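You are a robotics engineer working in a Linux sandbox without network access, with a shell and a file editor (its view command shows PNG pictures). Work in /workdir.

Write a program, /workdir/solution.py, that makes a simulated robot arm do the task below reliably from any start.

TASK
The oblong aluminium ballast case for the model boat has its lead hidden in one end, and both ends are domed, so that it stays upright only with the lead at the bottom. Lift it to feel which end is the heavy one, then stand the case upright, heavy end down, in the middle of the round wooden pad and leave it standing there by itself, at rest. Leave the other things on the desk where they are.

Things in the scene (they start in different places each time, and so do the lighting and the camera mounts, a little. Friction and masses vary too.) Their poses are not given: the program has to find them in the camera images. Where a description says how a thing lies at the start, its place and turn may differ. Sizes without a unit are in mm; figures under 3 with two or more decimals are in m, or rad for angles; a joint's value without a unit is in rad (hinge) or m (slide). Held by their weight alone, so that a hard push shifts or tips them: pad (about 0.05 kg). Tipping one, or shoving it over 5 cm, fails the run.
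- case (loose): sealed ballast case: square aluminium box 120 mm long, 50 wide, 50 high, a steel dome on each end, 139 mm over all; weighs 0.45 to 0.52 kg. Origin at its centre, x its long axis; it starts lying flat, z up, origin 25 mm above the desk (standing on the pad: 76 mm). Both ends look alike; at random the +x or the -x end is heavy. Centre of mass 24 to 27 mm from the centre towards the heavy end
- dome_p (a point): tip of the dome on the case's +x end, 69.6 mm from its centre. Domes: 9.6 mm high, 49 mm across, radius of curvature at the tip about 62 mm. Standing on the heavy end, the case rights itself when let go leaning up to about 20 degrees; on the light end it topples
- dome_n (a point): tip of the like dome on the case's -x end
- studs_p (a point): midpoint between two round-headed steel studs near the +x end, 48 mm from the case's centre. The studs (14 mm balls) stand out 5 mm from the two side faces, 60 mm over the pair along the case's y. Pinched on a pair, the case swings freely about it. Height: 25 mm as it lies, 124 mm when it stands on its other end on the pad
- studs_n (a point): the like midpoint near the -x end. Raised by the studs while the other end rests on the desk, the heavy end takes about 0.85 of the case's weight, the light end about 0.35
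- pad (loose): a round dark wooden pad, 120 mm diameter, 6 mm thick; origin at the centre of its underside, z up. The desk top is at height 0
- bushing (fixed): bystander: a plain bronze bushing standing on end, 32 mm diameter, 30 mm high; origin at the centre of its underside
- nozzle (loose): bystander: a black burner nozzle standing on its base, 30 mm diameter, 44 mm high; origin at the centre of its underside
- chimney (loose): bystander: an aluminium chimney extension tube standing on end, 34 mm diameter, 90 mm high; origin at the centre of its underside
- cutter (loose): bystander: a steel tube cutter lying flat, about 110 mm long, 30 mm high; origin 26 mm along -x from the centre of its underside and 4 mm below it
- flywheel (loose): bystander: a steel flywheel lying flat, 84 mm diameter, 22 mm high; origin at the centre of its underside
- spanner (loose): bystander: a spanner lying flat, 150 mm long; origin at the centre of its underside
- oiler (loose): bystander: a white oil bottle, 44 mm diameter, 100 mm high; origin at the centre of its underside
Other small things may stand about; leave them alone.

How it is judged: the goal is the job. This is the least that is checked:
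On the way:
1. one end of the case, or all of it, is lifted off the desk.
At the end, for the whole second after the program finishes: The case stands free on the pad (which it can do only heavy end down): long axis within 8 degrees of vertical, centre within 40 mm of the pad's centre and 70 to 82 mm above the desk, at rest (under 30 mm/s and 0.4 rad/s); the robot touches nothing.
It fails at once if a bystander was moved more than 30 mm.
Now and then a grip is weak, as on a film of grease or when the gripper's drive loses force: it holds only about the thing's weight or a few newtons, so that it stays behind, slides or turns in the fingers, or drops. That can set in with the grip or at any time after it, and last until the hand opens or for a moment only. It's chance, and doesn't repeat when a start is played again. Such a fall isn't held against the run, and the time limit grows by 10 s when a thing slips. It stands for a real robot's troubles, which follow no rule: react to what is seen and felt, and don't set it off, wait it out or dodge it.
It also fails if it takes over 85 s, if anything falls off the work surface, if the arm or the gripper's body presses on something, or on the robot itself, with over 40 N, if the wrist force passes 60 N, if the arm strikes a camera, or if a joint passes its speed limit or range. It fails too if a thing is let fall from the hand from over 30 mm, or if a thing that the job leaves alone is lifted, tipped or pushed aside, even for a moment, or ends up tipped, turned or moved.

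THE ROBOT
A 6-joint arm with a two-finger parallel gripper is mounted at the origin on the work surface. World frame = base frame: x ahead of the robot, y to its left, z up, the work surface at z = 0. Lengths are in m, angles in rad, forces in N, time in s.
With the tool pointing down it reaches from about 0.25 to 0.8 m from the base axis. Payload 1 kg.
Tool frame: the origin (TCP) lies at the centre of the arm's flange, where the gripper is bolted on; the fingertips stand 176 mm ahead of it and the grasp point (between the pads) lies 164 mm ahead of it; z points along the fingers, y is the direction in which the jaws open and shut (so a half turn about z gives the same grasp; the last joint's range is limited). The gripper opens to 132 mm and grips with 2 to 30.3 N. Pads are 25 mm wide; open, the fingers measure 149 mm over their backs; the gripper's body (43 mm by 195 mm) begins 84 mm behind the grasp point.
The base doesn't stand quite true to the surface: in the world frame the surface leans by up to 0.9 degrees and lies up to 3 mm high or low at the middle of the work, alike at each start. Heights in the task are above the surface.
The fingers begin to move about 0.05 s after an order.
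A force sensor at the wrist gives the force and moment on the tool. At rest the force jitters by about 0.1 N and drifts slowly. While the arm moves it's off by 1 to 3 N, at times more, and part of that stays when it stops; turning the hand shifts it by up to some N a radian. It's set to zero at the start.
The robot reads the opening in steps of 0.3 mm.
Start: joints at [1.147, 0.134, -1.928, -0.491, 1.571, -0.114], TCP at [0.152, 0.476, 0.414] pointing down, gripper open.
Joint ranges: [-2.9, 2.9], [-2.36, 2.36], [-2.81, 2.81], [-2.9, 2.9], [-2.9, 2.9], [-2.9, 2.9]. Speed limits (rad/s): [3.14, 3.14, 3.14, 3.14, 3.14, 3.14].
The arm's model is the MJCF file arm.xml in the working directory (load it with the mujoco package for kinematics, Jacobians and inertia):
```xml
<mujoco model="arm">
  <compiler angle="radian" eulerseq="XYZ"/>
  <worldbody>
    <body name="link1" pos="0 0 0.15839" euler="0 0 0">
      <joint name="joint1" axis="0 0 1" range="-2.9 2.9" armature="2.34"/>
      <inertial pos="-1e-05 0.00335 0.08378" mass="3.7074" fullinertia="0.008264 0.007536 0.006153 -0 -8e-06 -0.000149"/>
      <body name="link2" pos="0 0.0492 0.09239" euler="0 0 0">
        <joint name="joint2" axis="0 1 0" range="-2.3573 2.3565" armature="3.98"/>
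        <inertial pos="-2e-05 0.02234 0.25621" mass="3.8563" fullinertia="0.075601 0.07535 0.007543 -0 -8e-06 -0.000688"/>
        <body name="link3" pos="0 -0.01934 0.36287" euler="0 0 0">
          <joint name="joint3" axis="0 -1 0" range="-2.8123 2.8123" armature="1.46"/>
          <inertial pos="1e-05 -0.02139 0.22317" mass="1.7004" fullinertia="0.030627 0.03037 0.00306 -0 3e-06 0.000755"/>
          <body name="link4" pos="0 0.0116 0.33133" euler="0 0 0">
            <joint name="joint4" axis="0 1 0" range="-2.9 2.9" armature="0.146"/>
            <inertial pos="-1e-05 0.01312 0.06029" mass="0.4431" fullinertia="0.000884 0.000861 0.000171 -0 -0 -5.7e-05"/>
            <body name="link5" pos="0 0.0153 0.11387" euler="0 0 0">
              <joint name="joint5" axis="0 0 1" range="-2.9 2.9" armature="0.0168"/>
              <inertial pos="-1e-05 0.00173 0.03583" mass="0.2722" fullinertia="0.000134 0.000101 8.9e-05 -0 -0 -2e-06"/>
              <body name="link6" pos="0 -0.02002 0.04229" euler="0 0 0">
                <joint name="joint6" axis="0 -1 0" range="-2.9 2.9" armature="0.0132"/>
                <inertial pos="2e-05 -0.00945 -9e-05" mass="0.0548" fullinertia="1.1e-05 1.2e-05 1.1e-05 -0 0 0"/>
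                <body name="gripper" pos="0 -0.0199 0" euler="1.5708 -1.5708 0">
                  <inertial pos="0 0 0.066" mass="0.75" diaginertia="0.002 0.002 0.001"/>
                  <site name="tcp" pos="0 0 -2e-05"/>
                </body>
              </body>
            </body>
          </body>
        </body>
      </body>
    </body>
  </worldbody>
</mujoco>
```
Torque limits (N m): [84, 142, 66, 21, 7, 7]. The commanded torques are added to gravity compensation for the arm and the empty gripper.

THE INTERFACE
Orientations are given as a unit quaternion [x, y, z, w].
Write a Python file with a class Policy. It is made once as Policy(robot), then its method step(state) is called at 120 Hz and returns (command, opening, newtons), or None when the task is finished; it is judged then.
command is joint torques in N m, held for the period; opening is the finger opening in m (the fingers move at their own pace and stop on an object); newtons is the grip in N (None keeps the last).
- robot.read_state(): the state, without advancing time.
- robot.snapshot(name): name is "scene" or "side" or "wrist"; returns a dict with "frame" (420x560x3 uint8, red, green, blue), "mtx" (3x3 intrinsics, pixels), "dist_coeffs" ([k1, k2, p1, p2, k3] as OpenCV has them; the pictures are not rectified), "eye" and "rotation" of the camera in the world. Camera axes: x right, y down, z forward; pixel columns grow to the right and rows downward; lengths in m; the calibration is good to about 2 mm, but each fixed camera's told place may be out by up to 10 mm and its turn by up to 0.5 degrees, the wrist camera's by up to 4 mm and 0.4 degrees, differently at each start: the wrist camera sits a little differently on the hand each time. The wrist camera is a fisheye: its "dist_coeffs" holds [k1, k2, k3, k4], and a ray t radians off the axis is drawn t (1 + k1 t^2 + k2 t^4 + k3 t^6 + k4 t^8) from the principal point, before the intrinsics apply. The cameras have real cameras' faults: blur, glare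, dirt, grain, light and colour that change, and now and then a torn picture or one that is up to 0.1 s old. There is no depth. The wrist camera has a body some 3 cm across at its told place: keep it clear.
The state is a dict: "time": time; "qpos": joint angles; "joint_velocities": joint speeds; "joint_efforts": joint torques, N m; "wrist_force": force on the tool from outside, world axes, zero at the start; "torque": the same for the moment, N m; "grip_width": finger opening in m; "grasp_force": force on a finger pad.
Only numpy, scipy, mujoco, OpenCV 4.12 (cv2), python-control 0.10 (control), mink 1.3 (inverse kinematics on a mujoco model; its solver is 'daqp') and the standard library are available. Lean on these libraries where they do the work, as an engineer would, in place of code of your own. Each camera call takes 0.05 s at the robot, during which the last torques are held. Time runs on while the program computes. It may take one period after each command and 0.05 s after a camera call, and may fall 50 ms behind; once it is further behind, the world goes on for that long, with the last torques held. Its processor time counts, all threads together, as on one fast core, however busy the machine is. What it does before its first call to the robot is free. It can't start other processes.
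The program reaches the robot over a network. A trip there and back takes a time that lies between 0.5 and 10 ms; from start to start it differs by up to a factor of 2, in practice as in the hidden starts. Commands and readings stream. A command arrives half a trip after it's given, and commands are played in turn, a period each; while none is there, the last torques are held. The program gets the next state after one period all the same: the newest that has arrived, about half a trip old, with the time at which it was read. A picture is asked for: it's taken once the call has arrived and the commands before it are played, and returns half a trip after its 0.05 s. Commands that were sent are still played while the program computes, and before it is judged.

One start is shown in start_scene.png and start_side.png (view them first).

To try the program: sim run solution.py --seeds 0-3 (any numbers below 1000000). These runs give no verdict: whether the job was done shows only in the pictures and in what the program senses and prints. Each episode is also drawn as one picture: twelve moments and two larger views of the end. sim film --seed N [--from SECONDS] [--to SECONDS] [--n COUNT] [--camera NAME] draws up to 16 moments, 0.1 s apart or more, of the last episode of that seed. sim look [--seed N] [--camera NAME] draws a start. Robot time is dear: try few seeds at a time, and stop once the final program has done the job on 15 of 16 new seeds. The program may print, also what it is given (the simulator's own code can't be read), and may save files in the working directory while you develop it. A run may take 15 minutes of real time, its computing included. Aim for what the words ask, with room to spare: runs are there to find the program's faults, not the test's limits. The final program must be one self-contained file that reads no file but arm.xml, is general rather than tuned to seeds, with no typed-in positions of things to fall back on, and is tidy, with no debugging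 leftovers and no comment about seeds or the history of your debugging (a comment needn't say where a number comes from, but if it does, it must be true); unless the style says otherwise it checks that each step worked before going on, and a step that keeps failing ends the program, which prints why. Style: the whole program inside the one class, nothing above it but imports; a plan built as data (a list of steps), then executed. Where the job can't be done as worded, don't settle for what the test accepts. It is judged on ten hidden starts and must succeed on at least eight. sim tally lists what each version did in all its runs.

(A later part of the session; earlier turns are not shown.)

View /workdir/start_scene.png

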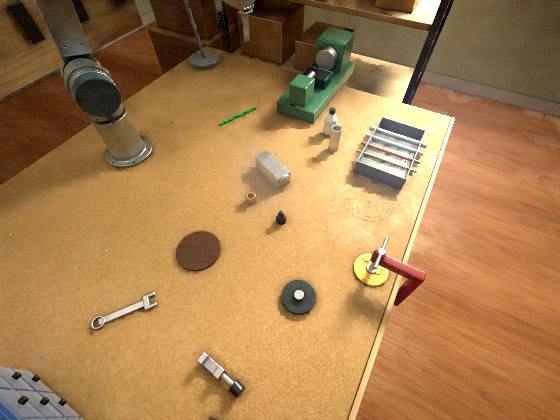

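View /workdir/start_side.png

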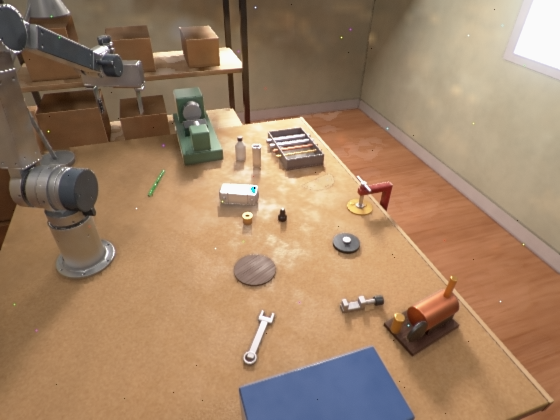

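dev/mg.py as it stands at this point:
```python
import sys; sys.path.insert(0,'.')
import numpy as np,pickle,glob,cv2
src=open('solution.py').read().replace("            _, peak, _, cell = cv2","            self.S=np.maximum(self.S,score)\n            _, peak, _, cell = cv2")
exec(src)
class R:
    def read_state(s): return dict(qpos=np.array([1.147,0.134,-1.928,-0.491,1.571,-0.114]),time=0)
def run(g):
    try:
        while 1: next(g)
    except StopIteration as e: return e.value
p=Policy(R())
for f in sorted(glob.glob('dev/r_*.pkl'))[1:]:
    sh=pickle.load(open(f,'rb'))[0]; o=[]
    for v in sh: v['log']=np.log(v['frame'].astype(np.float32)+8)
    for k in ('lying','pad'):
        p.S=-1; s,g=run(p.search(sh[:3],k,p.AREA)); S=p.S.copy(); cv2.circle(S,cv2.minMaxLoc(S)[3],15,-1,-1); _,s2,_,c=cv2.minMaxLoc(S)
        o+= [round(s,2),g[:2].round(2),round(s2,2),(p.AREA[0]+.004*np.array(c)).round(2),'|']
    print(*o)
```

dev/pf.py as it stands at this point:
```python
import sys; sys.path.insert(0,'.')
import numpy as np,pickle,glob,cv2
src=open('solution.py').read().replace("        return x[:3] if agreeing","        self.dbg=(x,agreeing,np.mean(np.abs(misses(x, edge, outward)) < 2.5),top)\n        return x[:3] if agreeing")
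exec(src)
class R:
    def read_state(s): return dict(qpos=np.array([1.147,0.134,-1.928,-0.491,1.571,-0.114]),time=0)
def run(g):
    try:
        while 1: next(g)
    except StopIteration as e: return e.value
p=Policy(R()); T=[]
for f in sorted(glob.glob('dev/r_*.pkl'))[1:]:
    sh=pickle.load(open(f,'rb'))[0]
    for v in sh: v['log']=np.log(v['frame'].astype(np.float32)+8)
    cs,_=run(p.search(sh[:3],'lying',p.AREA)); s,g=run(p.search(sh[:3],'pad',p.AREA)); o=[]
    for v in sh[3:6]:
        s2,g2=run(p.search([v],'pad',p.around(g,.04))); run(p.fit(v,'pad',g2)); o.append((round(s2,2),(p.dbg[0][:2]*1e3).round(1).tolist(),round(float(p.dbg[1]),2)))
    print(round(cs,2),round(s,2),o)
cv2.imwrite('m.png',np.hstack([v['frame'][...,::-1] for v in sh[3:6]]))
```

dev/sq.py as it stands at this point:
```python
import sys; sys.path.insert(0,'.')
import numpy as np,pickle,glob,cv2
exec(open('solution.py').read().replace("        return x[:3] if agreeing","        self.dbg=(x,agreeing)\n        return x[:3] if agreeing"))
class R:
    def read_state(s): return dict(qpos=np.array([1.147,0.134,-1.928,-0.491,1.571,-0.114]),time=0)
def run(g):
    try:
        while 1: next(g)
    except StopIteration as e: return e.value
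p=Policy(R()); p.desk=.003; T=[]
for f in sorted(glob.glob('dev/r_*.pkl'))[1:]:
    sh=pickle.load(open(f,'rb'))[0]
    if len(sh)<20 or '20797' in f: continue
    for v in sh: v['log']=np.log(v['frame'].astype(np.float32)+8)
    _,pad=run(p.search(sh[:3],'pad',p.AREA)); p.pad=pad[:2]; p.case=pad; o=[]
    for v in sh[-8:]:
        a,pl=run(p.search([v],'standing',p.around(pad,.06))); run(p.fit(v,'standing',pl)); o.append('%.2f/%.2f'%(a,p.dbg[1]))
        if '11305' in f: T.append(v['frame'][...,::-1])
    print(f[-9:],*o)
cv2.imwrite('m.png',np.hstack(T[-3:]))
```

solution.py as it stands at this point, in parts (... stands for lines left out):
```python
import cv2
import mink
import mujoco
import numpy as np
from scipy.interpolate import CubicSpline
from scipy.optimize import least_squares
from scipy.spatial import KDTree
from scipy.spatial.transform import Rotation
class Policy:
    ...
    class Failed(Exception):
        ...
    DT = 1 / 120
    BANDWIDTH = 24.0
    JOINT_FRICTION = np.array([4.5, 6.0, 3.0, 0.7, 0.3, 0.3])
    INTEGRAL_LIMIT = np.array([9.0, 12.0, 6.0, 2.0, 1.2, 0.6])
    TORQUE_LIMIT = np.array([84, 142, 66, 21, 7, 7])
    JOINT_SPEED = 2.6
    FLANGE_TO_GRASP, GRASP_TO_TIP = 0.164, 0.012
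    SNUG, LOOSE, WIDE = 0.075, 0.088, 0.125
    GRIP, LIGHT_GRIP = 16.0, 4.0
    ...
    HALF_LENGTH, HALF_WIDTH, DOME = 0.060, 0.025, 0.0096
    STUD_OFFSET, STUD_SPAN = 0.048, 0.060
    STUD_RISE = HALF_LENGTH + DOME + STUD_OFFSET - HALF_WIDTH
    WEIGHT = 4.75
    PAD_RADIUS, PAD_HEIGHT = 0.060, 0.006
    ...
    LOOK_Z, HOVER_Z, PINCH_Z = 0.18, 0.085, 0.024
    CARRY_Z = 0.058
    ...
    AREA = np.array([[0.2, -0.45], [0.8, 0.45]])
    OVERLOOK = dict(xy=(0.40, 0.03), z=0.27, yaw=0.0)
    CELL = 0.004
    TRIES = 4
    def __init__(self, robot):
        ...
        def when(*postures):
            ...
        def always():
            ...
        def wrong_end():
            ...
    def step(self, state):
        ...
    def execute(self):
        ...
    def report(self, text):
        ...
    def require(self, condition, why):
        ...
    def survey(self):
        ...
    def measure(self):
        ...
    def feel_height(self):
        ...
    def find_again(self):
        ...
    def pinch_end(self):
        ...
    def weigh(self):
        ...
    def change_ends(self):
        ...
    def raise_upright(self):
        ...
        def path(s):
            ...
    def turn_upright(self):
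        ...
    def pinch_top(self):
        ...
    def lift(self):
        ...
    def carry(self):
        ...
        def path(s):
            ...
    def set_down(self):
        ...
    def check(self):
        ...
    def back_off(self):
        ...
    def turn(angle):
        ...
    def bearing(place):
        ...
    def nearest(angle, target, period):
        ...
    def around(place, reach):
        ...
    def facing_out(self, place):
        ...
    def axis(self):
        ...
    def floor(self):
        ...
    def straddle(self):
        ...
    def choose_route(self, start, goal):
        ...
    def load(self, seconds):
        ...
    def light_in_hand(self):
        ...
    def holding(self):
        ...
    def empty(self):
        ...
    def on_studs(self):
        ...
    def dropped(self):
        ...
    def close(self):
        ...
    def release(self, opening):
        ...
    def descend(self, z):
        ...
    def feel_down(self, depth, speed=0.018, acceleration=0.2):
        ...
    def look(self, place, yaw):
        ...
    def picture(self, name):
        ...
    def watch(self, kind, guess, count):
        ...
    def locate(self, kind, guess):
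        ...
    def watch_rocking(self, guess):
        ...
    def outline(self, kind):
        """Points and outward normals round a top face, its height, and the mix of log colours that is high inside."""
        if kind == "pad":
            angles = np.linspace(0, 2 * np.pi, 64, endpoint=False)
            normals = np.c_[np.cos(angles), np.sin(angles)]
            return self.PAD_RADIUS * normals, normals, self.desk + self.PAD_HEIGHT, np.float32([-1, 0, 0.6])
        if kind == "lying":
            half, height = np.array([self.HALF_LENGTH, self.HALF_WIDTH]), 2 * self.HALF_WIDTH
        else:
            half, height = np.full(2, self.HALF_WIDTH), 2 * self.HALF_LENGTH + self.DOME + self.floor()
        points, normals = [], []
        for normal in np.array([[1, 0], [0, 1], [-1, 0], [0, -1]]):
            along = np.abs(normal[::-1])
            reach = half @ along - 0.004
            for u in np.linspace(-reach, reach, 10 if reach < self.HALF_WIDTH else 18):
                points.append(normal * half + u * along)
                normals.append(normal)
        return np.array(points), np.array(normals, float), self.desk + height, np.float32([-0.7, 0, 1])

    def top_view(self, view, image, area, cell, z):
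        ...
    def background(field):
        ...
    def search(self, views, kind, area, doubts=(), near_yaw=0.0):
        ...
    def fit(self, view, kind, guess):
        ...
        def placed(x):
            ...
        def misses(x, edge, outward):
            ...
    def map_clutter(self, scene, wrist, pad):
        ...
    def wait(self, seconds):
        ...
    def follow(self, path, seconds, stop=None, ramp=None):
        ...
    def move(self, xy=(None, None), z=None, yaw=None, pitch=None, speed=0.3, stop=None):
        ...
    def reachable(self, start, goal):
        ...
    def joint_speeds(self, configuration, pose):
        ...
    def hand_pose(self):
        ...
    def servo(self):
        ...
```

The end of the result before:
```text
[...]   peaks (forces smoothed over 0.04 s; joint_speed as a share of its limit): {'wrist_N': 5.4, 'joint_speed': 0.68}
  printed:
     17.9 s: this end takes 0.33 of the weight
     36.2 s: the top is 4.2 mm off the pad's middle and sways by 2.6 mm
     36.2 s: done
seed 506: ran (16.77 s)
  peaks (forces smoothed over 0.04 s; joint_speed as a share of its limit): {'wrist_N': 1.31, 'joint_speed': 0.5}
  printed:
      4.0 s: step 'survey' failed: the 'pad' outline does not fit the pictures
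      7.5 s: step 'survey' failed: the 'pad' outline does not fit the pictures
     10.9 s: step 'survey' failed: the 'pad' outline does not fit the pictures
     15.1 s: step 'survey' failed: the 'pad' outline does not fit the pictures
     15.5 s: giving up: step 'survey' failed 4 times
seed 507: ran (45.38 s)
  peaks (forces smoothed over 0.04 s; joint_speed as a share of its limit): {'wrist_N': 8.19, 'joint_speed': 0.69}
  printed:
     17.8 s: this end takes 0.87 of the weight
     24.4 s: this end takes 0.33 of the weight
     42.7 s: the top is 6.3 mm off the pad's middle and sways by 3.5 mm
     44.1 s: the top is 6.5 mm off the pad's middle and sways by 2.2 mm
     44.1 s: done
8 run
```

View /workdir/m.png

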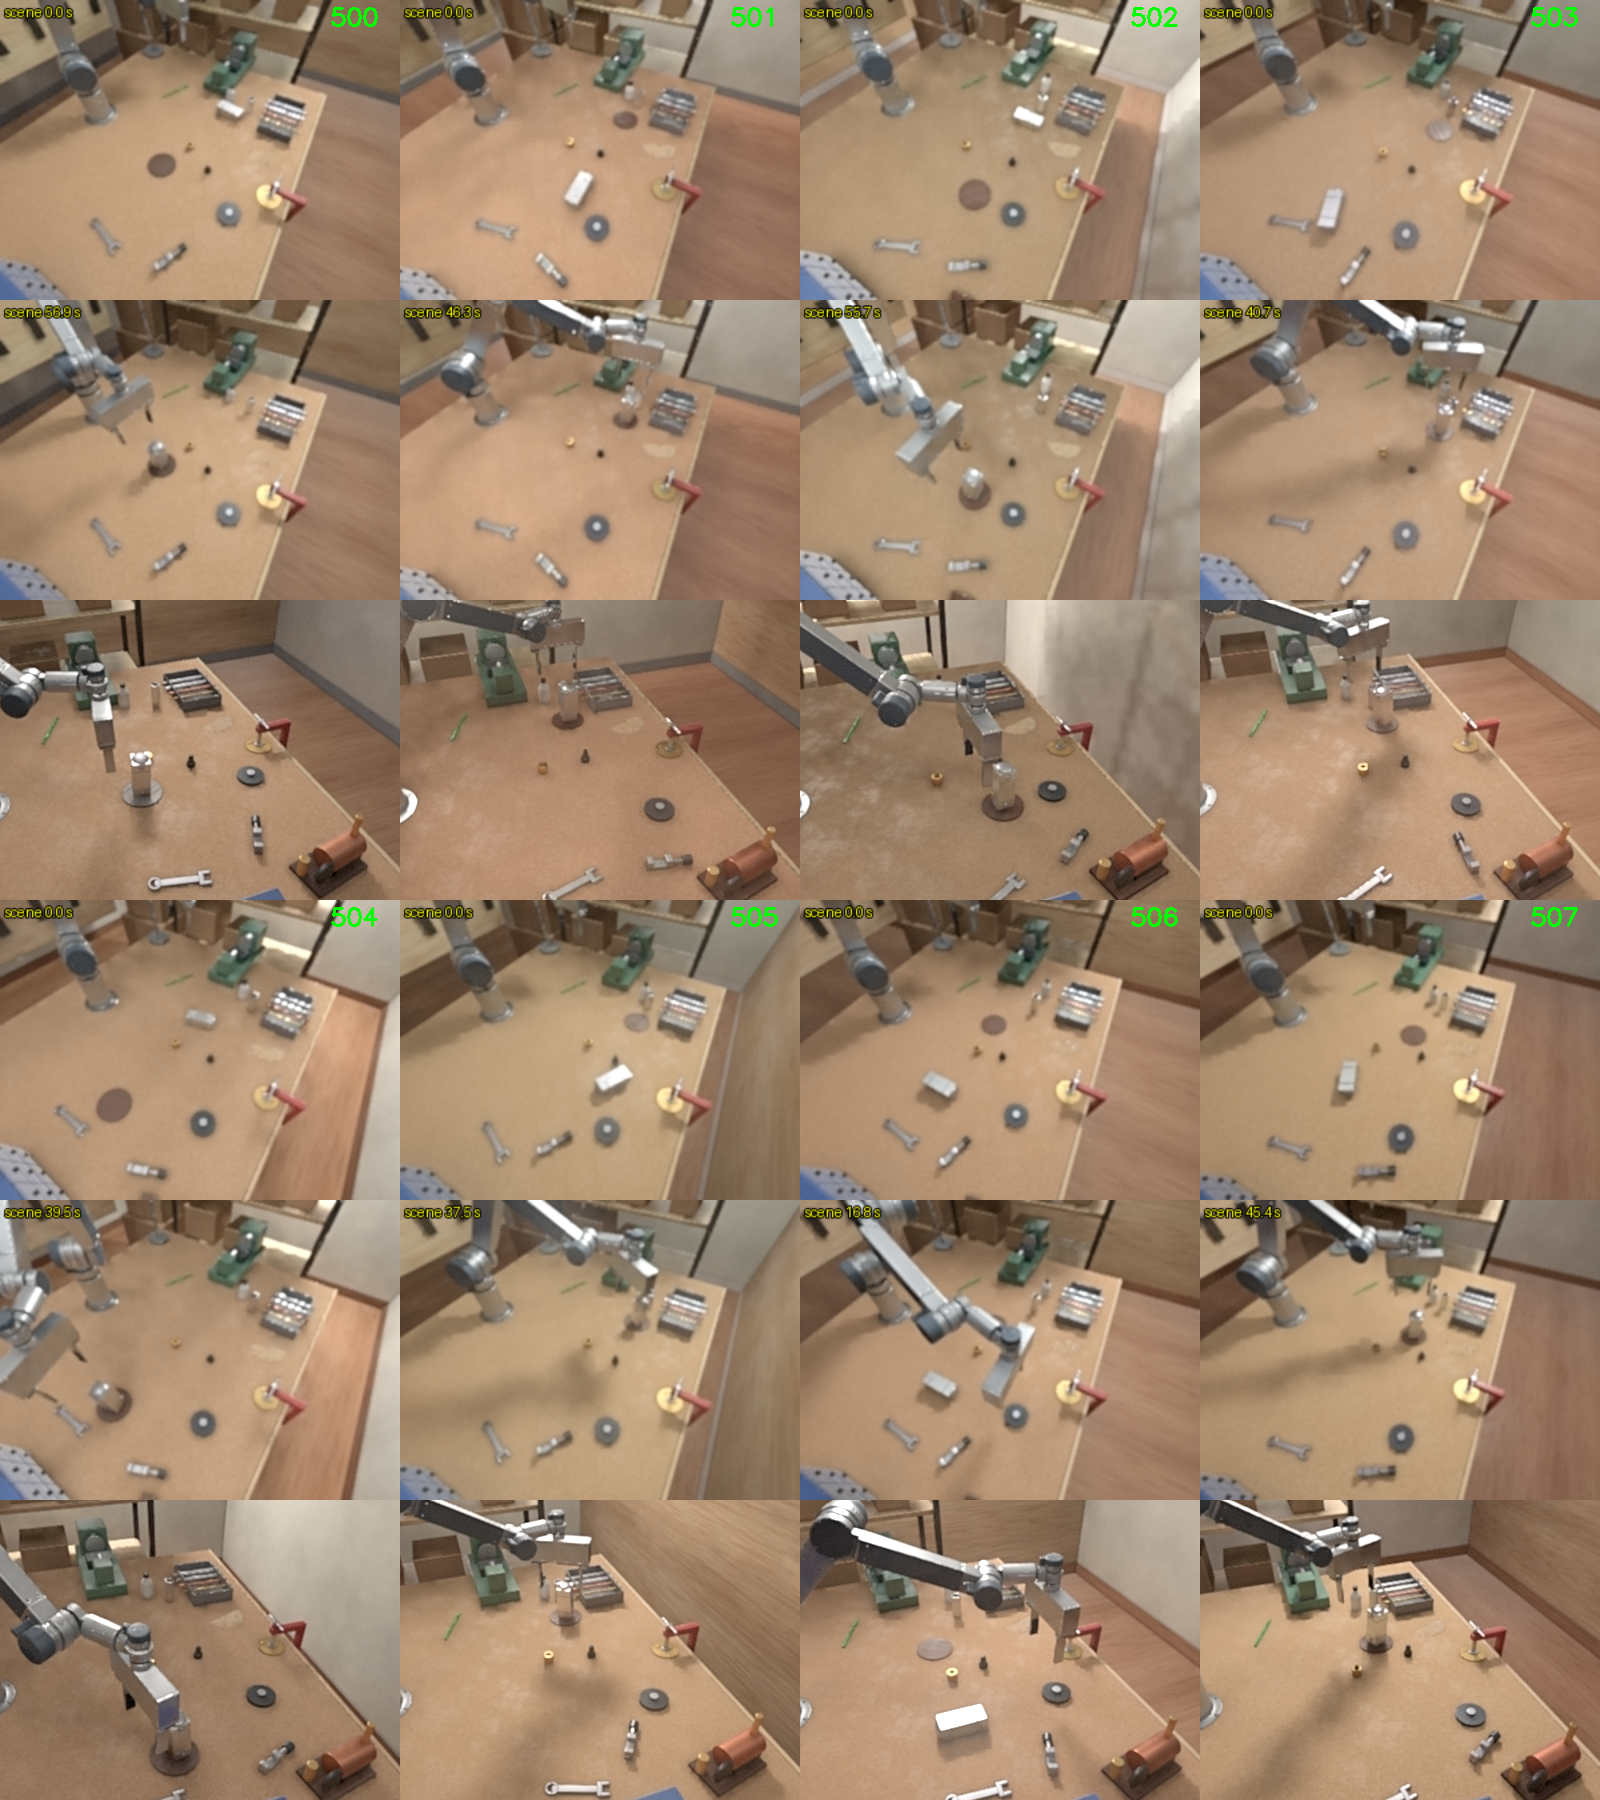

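```bash
cd /workdir && (cat solution.py dev/hook.py; printf '\n_B3=Policy\nclass Policy(_B3):\n    TRIES=2\n    def __init__(s,r):\n        super().__init__(r); s.plan=s.plan[:1]\n') > dev/ts.py; sim run dev/ts.py --seeds 506
sed -e "s/'lying'/'pad'/g; s/sh\[6::3\]/[sh[3],sh[9]]/" dev/cf.py > dev/cf2.py; python dev/cf2.py
```

View /workdir/m.png

```text
seed 506: ran (9.22 s)
  peaks (forces smoothed over 0.04 s; joint_speed as a share of its limit): {'wrist_N': 1.19, 'joint_speed': 0.5}
  printed:
      4.0 s: step 'survey' failed: the 'pad' outline does not fit the pictures
      7.5 s: step 'survey' failed: the 'pad' outline does not fit the pictures
      7.9 s: giving up: step 'survey' failed 2 times
    saved dev/r_1799217777_7751.pkl
seed 506 drawn, picture: /workdir/pics/film_75_506.png
1 run
0.5101869106292725 [0.48 0.15 0.  ]
Traceback (most recent call last):
  File "/workdir/dev/cf2.py", line 17, in <module>
    s2,g2=run(p.search([v],'pad',p.around(g,.04),g[2])); run(p.fit(v,'pad',g2)); x,a,top,e,area,z=p.dbg; print(s2,g2,x,a)
          ~~~^^^^^^^^^^^^^^^^^^^^^^^^^^^^^^^^^^^^^^^^^^
  File "/workdir/dev/cf2.py", line 9, in run
    while 1: next(g)
             ~~~~^^^
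  File "<string>", line 587, in search
TypeError: 'numpy.float64' object is not iterable
```

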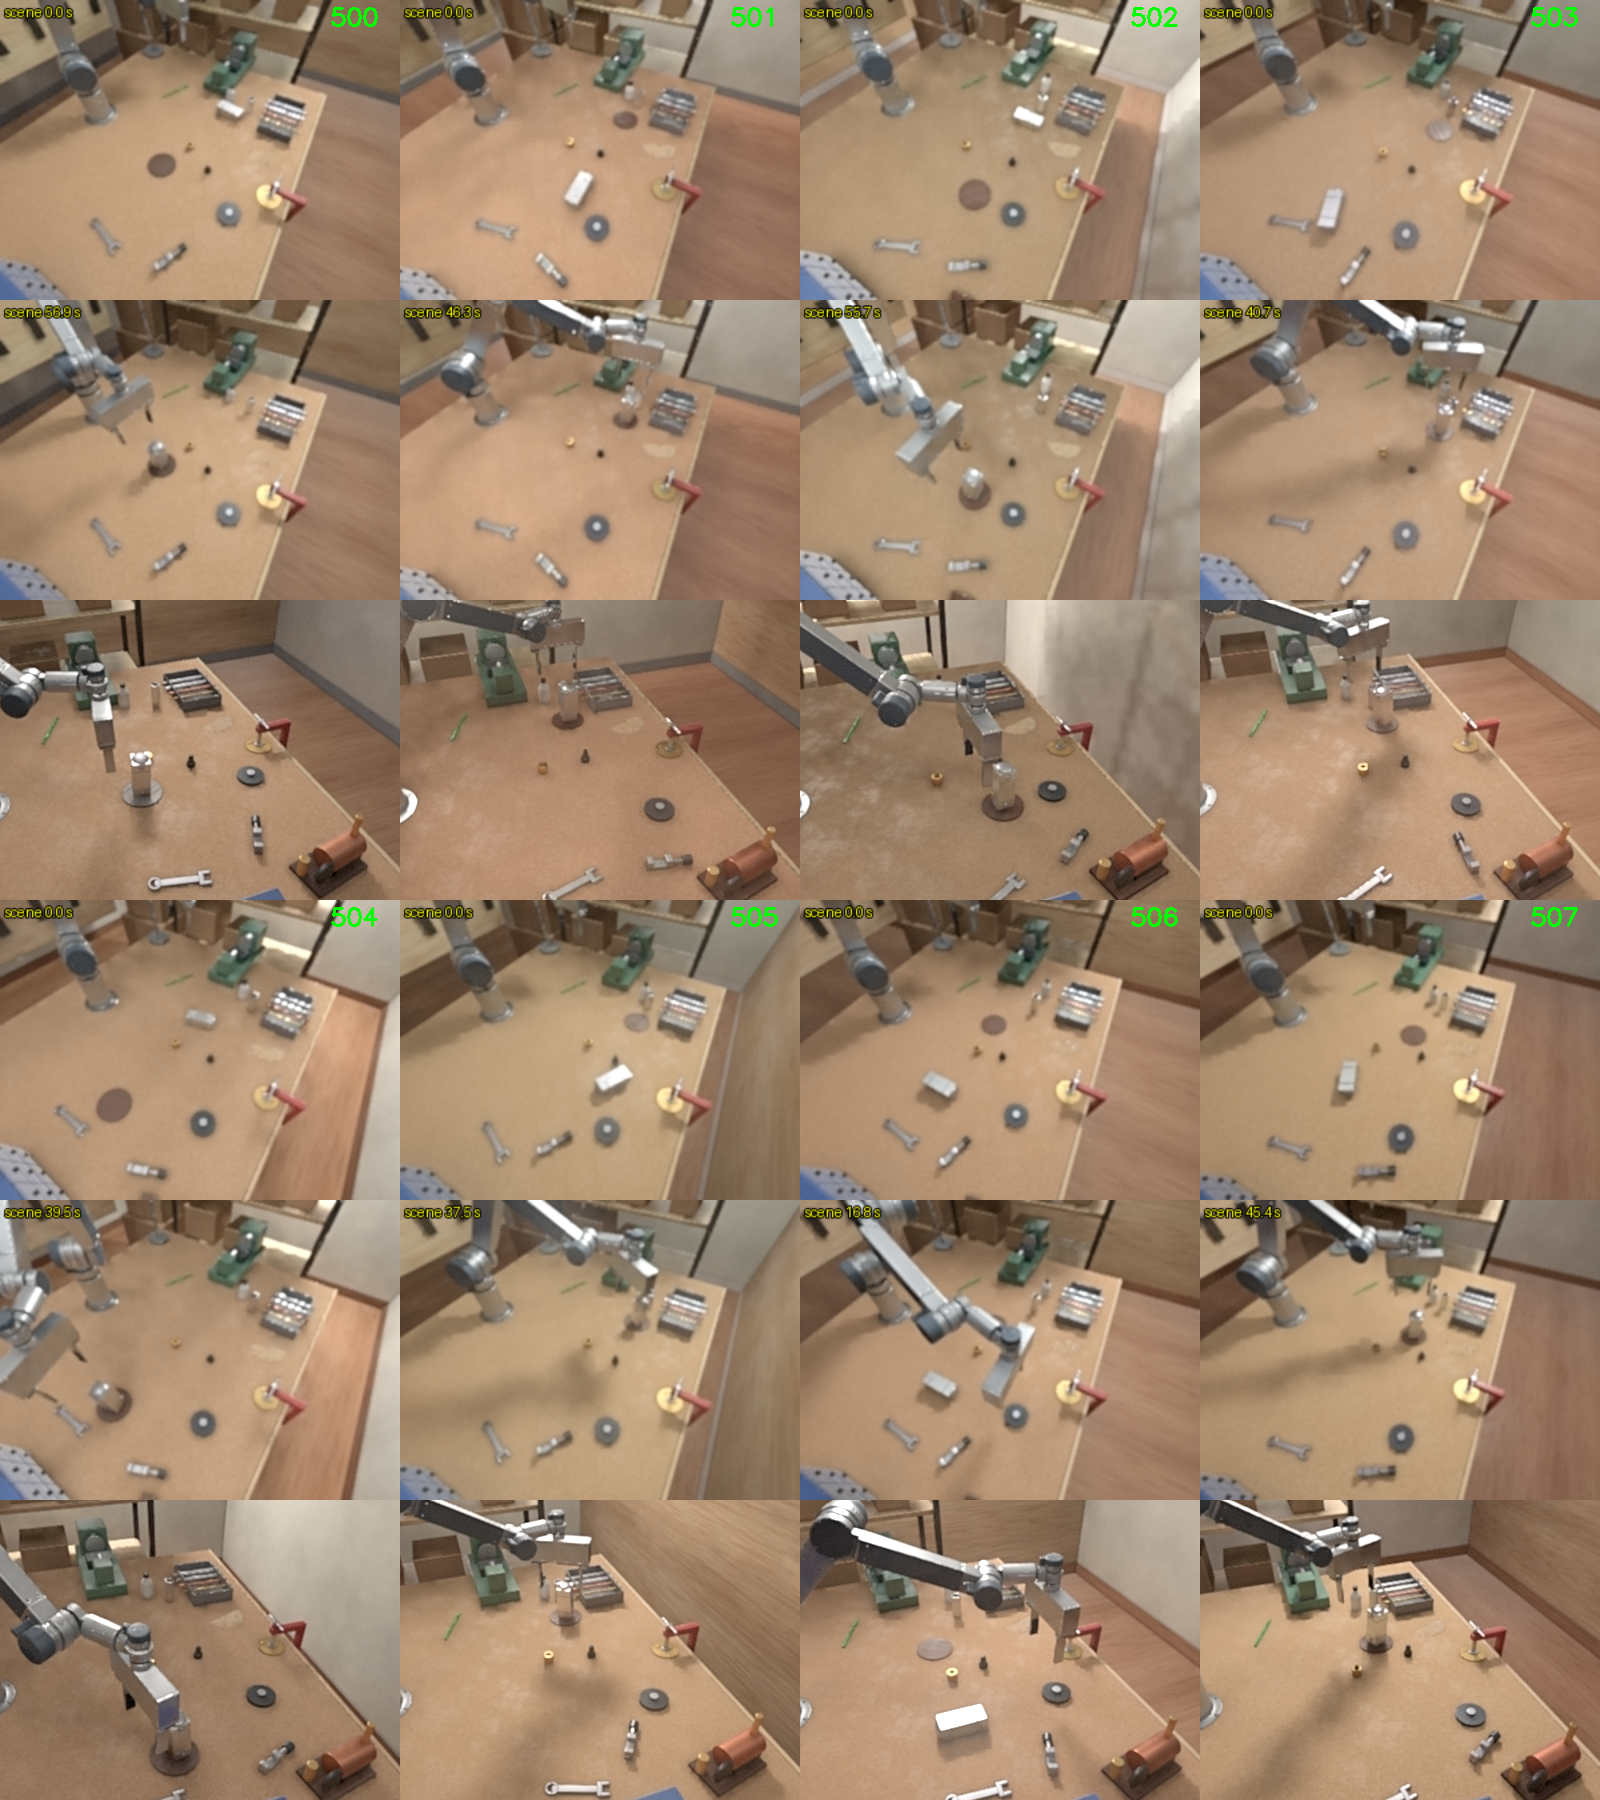

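```bash
cd /workdir && sed -i 's/,g\[2\]))/,near_yaw=g[2]))/' dev/cf2.py; python dev/cf2.py
```

View /workdir/m.png

```text
0.5101869106292725 [0.48 0.15 0.  ]
0.18098455667495728 [0.48  0.146 0.   ] [0.47771737 0.1442144  0.33867003 1.00207824] 0.953125
0.10011463612318039 [0.512 0.122 0.   ] [0.51196517 0.11931537 0.13802703 1.03105225] 0.71875
```

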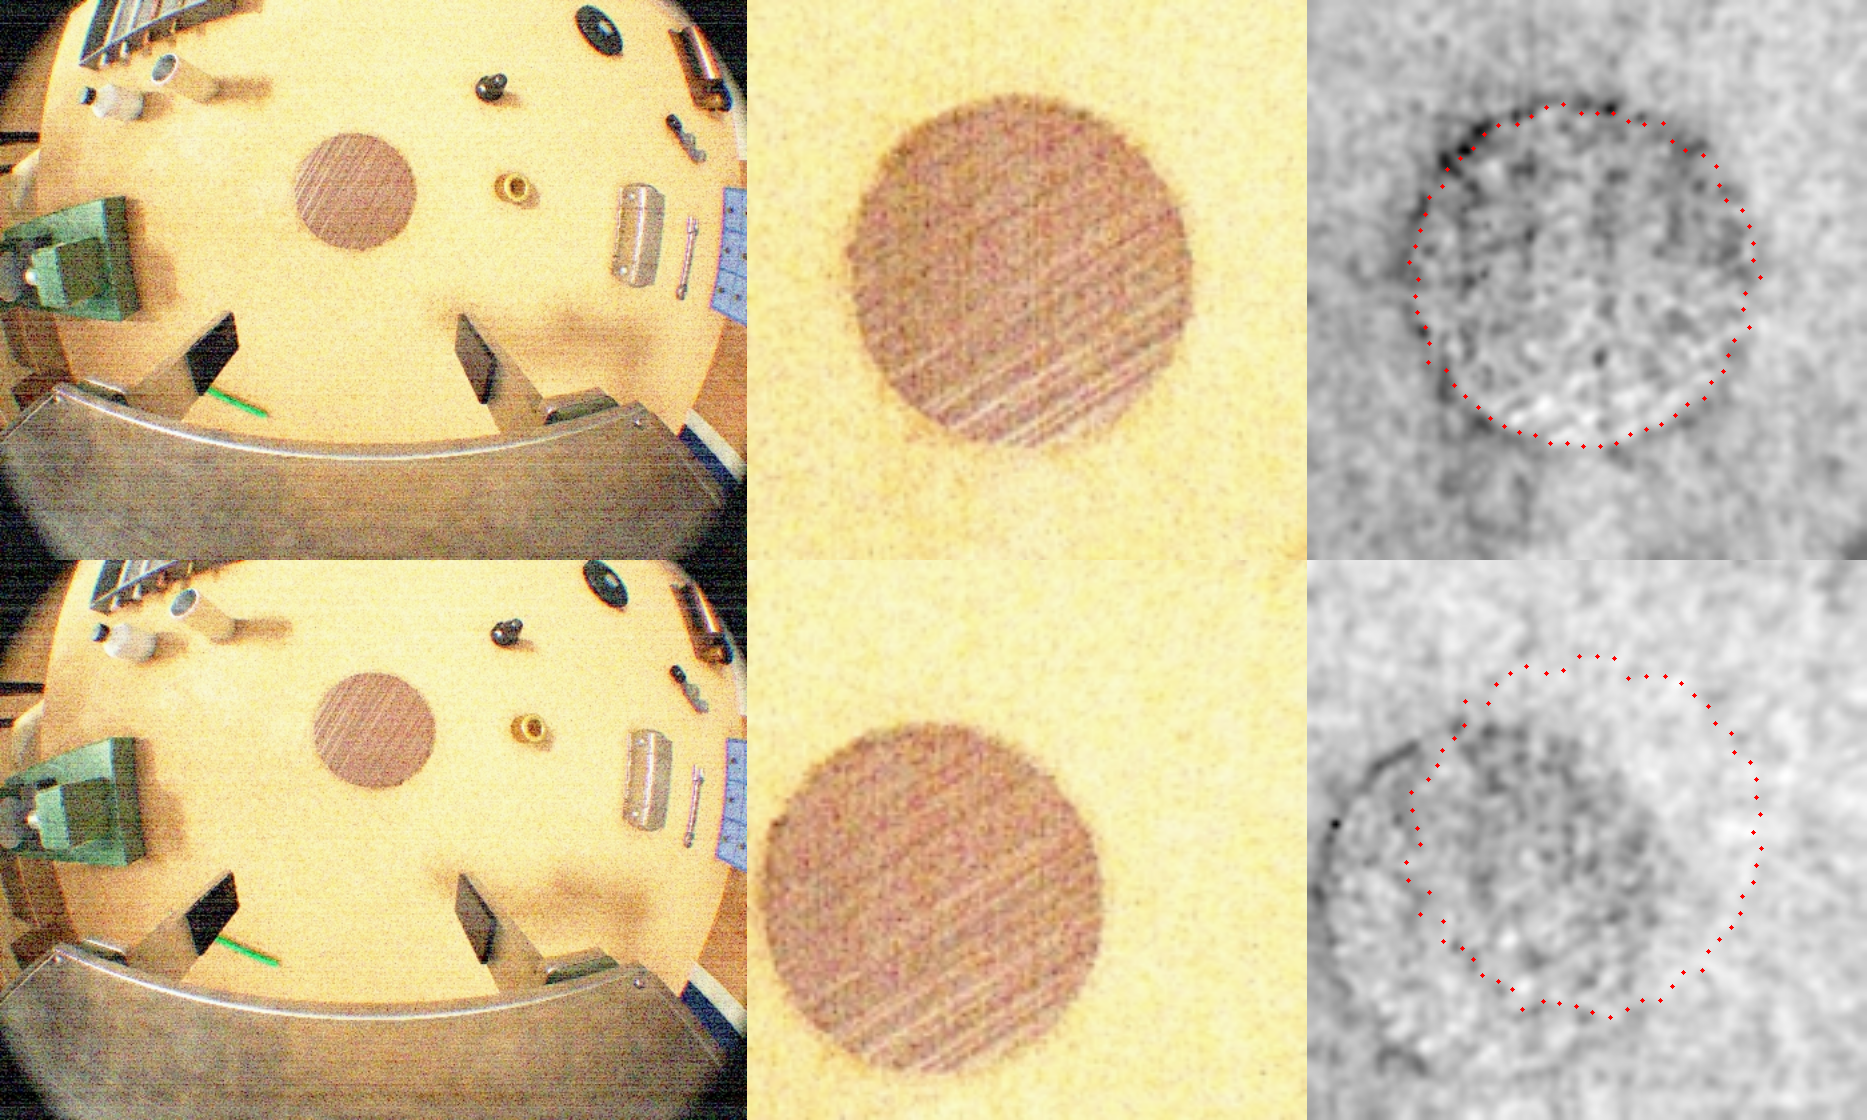

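```bash
cd /workdir && cat > dev/mix.py <<'EOF'
import sys; sys.path.insert(0,'.')
import numpy as np,pickle,glob,cv2
from solution import Policy
class R:
    def read_state(s): return dict(qpos=np.array([1.147,0.134,-1.928,-0.491,1.571,-0.114]),time=0)
def run(g):
    try:
        while 1: next(g)
    except StopIteration as e: return e.value
class P(Policy):
    mix=None
    def outline(s,k):
        a=super().outline(k); return a if s.mix is None else (*a[:3],np.float32(s.mix))
p=P(R()); rng=np.random.default_rng(0)
def aug(v,level):
    f=v['frame'].astype(np.float32)
    if level: f=np.clip(f*level/np.median(f[60:250,180:380,0])+rng.normal(0,5,f.shape),0,255).astype(np.float32)
    return dict(v,log=np.log(f+8))
M={'pad':[[-1,0,.6],[0,-1,.4],[-.4,-.6,.4],[0,-1,0],[-1,0,1]],'lying':[[-.7,0,1],[-.35,-.35,1],[0,-.7,1],[0,0,1],[-1,0,1],[0,-1,.5]]}; M['standing']=M['lying']
res={}
for f in sorted(glob.glob('dev/r_*.pkl'))[1:]:
    sh=[aug(v,0) for v in pickle.load(open(f,'rb'))[0]]; p.mix=None
    pad=run(p.search(sh[:3],'pad',p.AREA))[1]; case=run(p.search(sh[:3],'lying',p.AREA))[1]; p.pad=pad[:2]; p.case=pad
    T=[('pad',sh[3],pad)]
    if len(sh)>9 and '7751' not in f and '20400' not in f: T+=[('lying',sh[6],case),('lying',sh[9],case)]
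    if len(sh)>=20 and '20797' not in f: T+=[('standing',sh[-1],pad)]
    for k,v,g in T:
        for lv in (0,40,260,330):
            a=aug(v,lv); row=[]
            for m in M[k]: p.mix=m; row.append(run(p.search([a],k,p.around(g,.02)))[0])
            res.setdefault((k,lv),[]).append(row)
    for k,g in (('pad',pad),('lying',case)):
        for v in sh[:3]:
            row=[]
            for m in M[k]: p.mix=m; row.append(run(p.search([v],k,p.around(g,.008)))[0])
            res.setdefault((k,'far '+v['name']),[]).append(row)
np.set_printoptions(precision=2,suppress=True)
for k in sorted(res,key=str):
    r=np.array(res[k]); print(k,'min',r.min(0),'mean',r.mean(0),'best-of min %.2f'%r.max(1).min())
EOF
python dev/mix.py
```

```text
('lying', 'far scene') min [0.3  0.3  0.29 0.21 0.28 0.1 ] mean [0.7  0.69 0.67 0.62 0.71 0.23] best-of min 0.30
('lying', 'far side') min [0.26 0.26 0.24 0.17 0.24 0.02] mean [0.61 0.61 0.6  0.57 0.6  0.19] best-of min 0.26
('lying', 'far wrist') min [0.6  0.6  0.59 0.59 0.58 0.08] mean [0.78 0.78 0.78 0.75 0.76 0.17] best-of min 0.61
('lying', 0) min [0.67 0.71 0.75 0.69 0.44 0.14] mean [0.85 0.85 0.84 0.81 0.84 0.32] best-of min 0.75
('lying', 260) min [0.12 0.11 0.11 0.1  0.13 0.12] mean [0.79 0.8  0.8  0.78 0.79 0.3 ] best-of min 0.13
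('lying', 330) min [0. 0. 0. 0. 0. 0.] mean [0.69 0.7  0.72 0.69 0.69 0.36] best-of min 0.00
('lying', 40) min [0.4  0.44 0.37 0.63 0.2  0.12] mean [0.72 0.7  0.65 0.74 0.67 0.2 ] best-of min 0.63
('pad', 'far scene') min [ 0.32  0.44  0.56  0.28 -0.29] mean [0.71 0.74 0.76 0.71 0.36] best-of min 0.62
('pad', 'far side') min [ 0.43  0.02  0.17 -0.19  0.02] mean [0.68 0.59 0.64 0.52 0.46] best-of min 0.43
('pad', 'far wrist') min [0.25 0.47 0.5  0.24 0.06] mean [0.77 0.76 0.78 0.71 0.59] best-of min 0.65
('pad', 0) min [0.15 0.55 0.59 0.41 0.02] mean [0.81 0.8  0.83 0.76 0.64] best-of min 0.71
('pad', 260) min [0.08 0.54 0.59 0.41 0.03] mean [0.74 0.79 0.84 0.75 0.52] best-of min 0.64
('pad', 330) min [ 0.02  0.54  0.26  0.43 -0.07] mean [0.44 0.8  0.81 0.79 0.09] best-of min 0.54
('pad', 40) min [0.17 0.37 0.43 0.36 0.06] mean [0.58 0.59 0.66 0.64 0.4 ] best-of min 0.47
('standing', 0) min [0.62 0.61 0.6  0.51 0.54 0.26] mean [0.8  0.79 0.78 0.71 0.79 0.4 ] best-of min 0.69
('standing', 260) min [0.58 0.58 0.57 0.5  0.53 0.23] mean [0.75 0.76 0.76 0.7  0.74 0.37] best-of min 0.67
('standing', 330) min [0.34 0.33 0.31 0.39 0.32 0.28] mean [0.68 0.69 0.7  0.66 0.67 0.37] best-of min 0.39
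('standing', 40) min [0.42 0.39 0.33 0.45 0.35 0.19] mean [0.65 0.63 0.57 0.64 0.6  0.3 ] best-of min 0.60
```

```bash
cd /workdir && python - <<'EOF'
s=open('solution.py').read()
def rep(a,b):
    global s
    assert s.count(a)==1,(a,s.count(a)); s=s.replace(a,b)
rep("np.float32([-1, 0, 0.6])","self.PAD_COLOUR")
rep("np.float32([-0.7, 0, 1])","self.CASE_COLOUR")
rep("    TRIES = 4\n","""    # Mixes of log red, green and blue that are higher on the dark pad and the grey case than on the desk
    PAD_COLOUR = np.float32([-0.4, -0.6, 0.4])
    CASE_COLOUR = np.float32([-0.35, -0.35, 1.0])

    TRIES = 4
""")
rep("Points and outward normals round a top face, its height, and the mix of log colours that is high inside.","Points and outward normals round a top face, its height, and the colour mix that shows it.")
open('solution.py','w').write(s)
EOF
python dev/mg.py; python dev/pf.py | cut -c1-130; python dev/sq.py | cut -c1-100; sim run solution.py --seeds 506
```

```text
0.71 [0.48 0.06] 0.45 [0.78 0.3 ] | 0.85 [ 0.6  -0.06] 0.54 [ 0.78 -0.21] |
0.8 [0.44 0.1 ] 0.44 [0.55 0.4 ] | 0.85 [ 0.57 -0.2 ] 0.52 [ 0.79 -0.19] |
0.76 [ 0.59 -0.22] 0.44 [0.78 0.31] | 0.79 [0.48 0.13] 0.51 [ 0.77 -0.19] |
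0.79 [ 0.55 -0.07] 0.47 [0.77 0.31] | 0.5 [0.55 0.28] 0.45 [ 0.71 -0.21] |
0.72 [ 0.5  -0.11] 0.43 [0.59 0.44] | 0.81 [0.54 0.19] 0.5 [ 0.79 -0.2 ] |
0.76 [0.44 0.31] 0.45 [0.57 0.45] | 0.88 [ 0.68 -0.12] 0.44 [ 0.8  -0.27] |
0.63 [0.44 0.23] 0.51 [0.78 0.31] | 0.84 [ 0.62 -0.16] 0.47 [ 0.76 -0.26] |
0.66 [ 0.45 -0.19] 0.46 [0.6  0.44] | 0.71 [0.56 0.14] 0.54 [ 0.72 -0.27] |
0.63 [0.44 0.23] 0.5 [0.78 0.31] | 0.84 [ 0.62 -0.16] 0.48 [ 0.76 -0.26] |
0.75 [0.54 0.21] 0.37 [0.77 0.31] | 0.89 [ 0.48 -0.24] 0.42 [ 0.79 -0.19] |
0.82 [ 0.58 -0.15] 0.46 [0.57 0.43] | 0.87 [0.54 0.1 ] 0.57 [ 0.77 -0.2 ] |
0.67 [ 0.47 -0.28] 0.49 [0.77 0.3 ] | 0.66 [0.4  0.31] 0.51 [ 0.8  -0.17] |
0.65 [0.59 0.26] 0.46 [0.78 0.41] | 0.85 [ 0.62 -0.14] 0.52 [ 0.77 -0.22] |
0.84 [0.49 0.11] 0.52 [0.78 0.31] | 0.85 [ 0.56 -0.04] 0.58 [ 0.74 -0.17] |
0.66 [0.63 0.13] 0.37 [0.77 0.31] | 0.69 [ 0.54 -0.21] 0.44 [ 0.8  -0.16] |
0.66 [ 0.48 -0.11] 0.41 [0.75 0.31] | 0.72 [0.48 0.18] 0.5 [ 0.76 -0.19] |
0.57 [0.5  0.25] 0.46 [0.77 0.44] | 0.72 [ 0.46 -0.23] 0.46 [ 0.71 -0.17] |
0.78 [ 0.54 -0.23] 0.43 [0.76 0.41] | 0.77 [0.59 0.03] 0.53 [ 0.72 -0.13] |
0.48 [0.6  0.24] 0.32 [0.6  0.38] | 0.68 [ 0.63 -0.27] 0.44 [ 0.77 -0.25] |
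0.83 [ 0.66 -0.05] 0.48 [0.78 0.31] | 0.81 [0.61 0.22] 0.56 [ 0.74 -0.23] |
0.63 [0.44 0.23] 0.5 [0.78 0.31] | 0.84 [ 0.62 -0.16] 0.48 [ 0.76 -0.26] |
0.59 [ 0.45 -0.22] 0.48 [0.78 0.31] | 0.65 [0.48 0.15] 0.52 [ 0.76 -0.19] |
0.71 0.85 [(0.9, [599.1, -51.2], 0.91), (0.91, [599.1, -51.4], 0.83), (0.9, [599.1, -51.3], 0.97)]
0.8 0.85 [(0.81, [567.8, -196.0], 0.78), (0.81, [567.9, -196.5], 0.95), (0.81, [567.8, -196.3], 0.86)]
0.76 0.79 [(0.84, [477.4, 133.1], 0.97), (0.84, [477.4, 133.2], 1.0), (0.84, [477.5, 133.2], 0.98)]
0.79 0.5 [(0.79, [559.0, 282.5], 0.91), (0.79, [558.8, 282.5], 0.91), (0.78, [558.3, 282.4], 0.81)]
0.72 0.81 [(0.79, [544.5, 187.4], 0.97), (0.78, [544.4, 187.6], 0.89), (0.79, [544.2, 187.9], 0.86)]
0.76 0.88 [(0.85, [675.6, -117.7], 0.97), (0.85, [675.6, -117.8], 0.97), (0.85, [675.5, -117.9], 0.97)]
0.63 0.84 [(0.92, [625.2, -162.7], 0.95), (0.92, [625.2, -162.6], 0.94), (0.92, [625.2, -162.6], 0.95)]
0.66 0.71 [(0.88, [554.4, 151.5], 1.0), (0.88, [554.4, 151.5], 1.0), (0.88, [554.4, 151.6], 1.0)]
0.63 0.84 [(0.92, [625.2, -162.5], 0.97), (0.92, [625.3, -162.6], 0.95), (0.92, [625.3, -162.5], 0.95)]
0.75 0.89 [(0.9, [480.6, -243.1], 0.84), (0.9, [480.0, -243.9], 0.78), (0.91, [480.5, -243.1], 0.86)]
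0.82 0.87 [(0.9, [536.4, 94.4], 1.0), (0.91, [536.5, 94.3], 1.0), (0.9, [536.2, 94.3], 1.0)]
0.67 0.66 [(0.68, [394.5, 310.8], 0.84), (0.68, [394.5, 310.6], 0.81), (0.67, [394.8, 310.9], 0.84)]
0.65 0.85 [(0.89, [618.7, -136.3], 0.86), (0.88, [618.6, -136.1], 0.88), (0.89, [618.6, -136.2], 0.91)]
0.84 0.85 [(0.85, [561.7, -38.3], 0.94), (0.85, [561.6, -38.1], 1.0), (0.85, [561.6, -38.2], 0.98)]
0.66 0.69 [(0.91, [537.4, -210.0], 0.89), (0.91, [537.4, -210.0], 0.94), (0.91, [537.7, -209.8], 0.94)]
0.66 0.72 [(0.87, [482.4, 189.2], 0.97), (0.87, [482.4, 189.5], 0.97), (0.87, [482.3, 189.2], 0.97)]
0.57 0.72 [(0.92, [462.8, -225.3], 1.0), (0.92, [462.9, -225.3], 1.0), (0.93, [462.9, -225.3], 0.97)]
0.78 0.77 [(0.82, [582.1, 36.0], 0.92), (0.82, [582.1, 36.3], 0.95), (0.82, [581.8, 36.2], 0.94)]
0.48 0.68 [(0.76, [629.6, -271.2], 0.97), (0.77, [629.4, -271.4], 0.95), (0.77, [629.5, -271.1], 0.95)]
0.83 0.81 [(0.86, [608.8, 225.5], 0.88), (0.86, [608.7, 225.3], 0.94), (0.86, [608.8, 225.6], 0.91)]
0.63 0.84 [(0.92, [625.2, -162.5], 0.97), (0.92, [625.3, -162.6], 0.95), (0.92, [625.3, -162.5], 0.95)]
0.59 0.65 [(0.77, [477.5, 143.3], 0.88), (0.76, [477.3, 142.7], 0.95), (0.77, [477.8, 143.8], 0.91)]
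11302.pkl 0.82/0.95 0.82/0.93 0.82/0.97 0.82/0.93 0.81/0.93 0.81/0.82 0.82/0.93 0.82/0.93
11306.pkl 0.85/1.00 0.84/0.97 0.85/0.95 0.85/0.93 0.85/0.90 0.85/0.90 0.85/0.97 0.85/1.00
11305.pkl 0.64/0.55 0.64/0.53 0.65/0.45 0.65/0.55 0.64/0.57 0.65/0.57 0.65/0.47 0.64/0.53
11303.pkl 0.81/0.95 0.81/0.93 0.80/0.85 0.81/0.90 0.82/0.90 0.81/0.93 0.81/0.93 0.81/0.88
20798.pkl 0.63/1.00 0.63/0.93 0.62/0.97 0.62/0.90 0.63/0.97 0.61/0.93 0.60/0.95 0.61/0.97
20800.pkl 0.85/0.95 0.84/0.93 0.85/0.93 0.84/0.90 0.85/0.93 0.85/0.90 0.84/0.93 0.85/0.97
31078.pkl 0.87/0.90 0.87/0.93 0.87/0.90 0.82/0.90 0.82/0.93 0.87/0.97 0.88/0.93 0.87/0.93
31080.pkl 0.81/0.93 0.81/0.93 0.79/0.88 0.80/0.93 0.80/0.93 0.79/0.90 0.80/0.97 0.80/0.95
_2934.pkl 0.86/0.93 0.86/0.95 0.86/0.95 0.86/0.90 0.85/0.88 0.86/0.90 0.87/0.95 0.86/0.95
_2935.pkl 0.85/1.00 0.85/1.00 0.85/0.93 0.84/0.90 0.84/0.93 0.85/0.93 0.85/1.00 0.85/1.00
_8473.pkl 0.81/0.93 0.80/0.90 0.81/0.95 0.81/0.95 0.81/0.97 0.81/0.95 0.81/0.95 0.80/0.93
10737.pkl 0.78/0.88 0.80/0.95 0.80/0.93 0.79/0.93 0.79/0.93 0.79/0.93 0.79/0.90 0.79/0.90
12383.pkl 0.85/0.90 0.85/0.95 0.85/0.93 0.85/0.90 0.85/0.97 0.85/0.93 0.85/0.93 0.85/0.97
15020.pkl 0.80/0.97 0.80/0.97 0.79/0.93 0.79/0.93 0.80/0.95 0.80/0.95 0.80/0.97 0.80/0.95
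_2683.pkl 0.77/0.97 0.77/0.95 0.77/0.90 0.77/0.93 0.76/0.97 0.76/0.93 0.76/0.90 0.77/0.90
_2682.pkl 0.85/0.95 0.85/0.97 0.84/0.97 0.84/0.97 0.85/0.97 0.84/1.00 0.84/0.97 0.85/0.97
_6431.pkl 0.77/0.90 0.77/0.93 0.77/0.93 0.77/0.90 0.78/0.88 0.79/0.90 0.78/0.93 0.78/0.95
_8605.pkl 0.81/0.95 0.79/0.85 0.80/0.97 0.79/0.93 0.80/0.93 0.79/0.95 0.80/0.93 0.80/0.90
seed 506: ran (45.21 s)
  peaks (forces smoothed over 0.04 s; joint_speed as a share of its limit): {'wrist_N': 6.55, 'joint_speed': 0.69}
  printed:
     18.1 s: this end takes 0.86 of the weight
     25.1 s: this end takes 0.38 of the weight
     43.9 s: the top is 4.2 mm off the pad's middle and sways by 2.0 mm
     43.9 s: done
seed 506 drawn, picture: /workdir/pics/film_76_506.png
1 run
```

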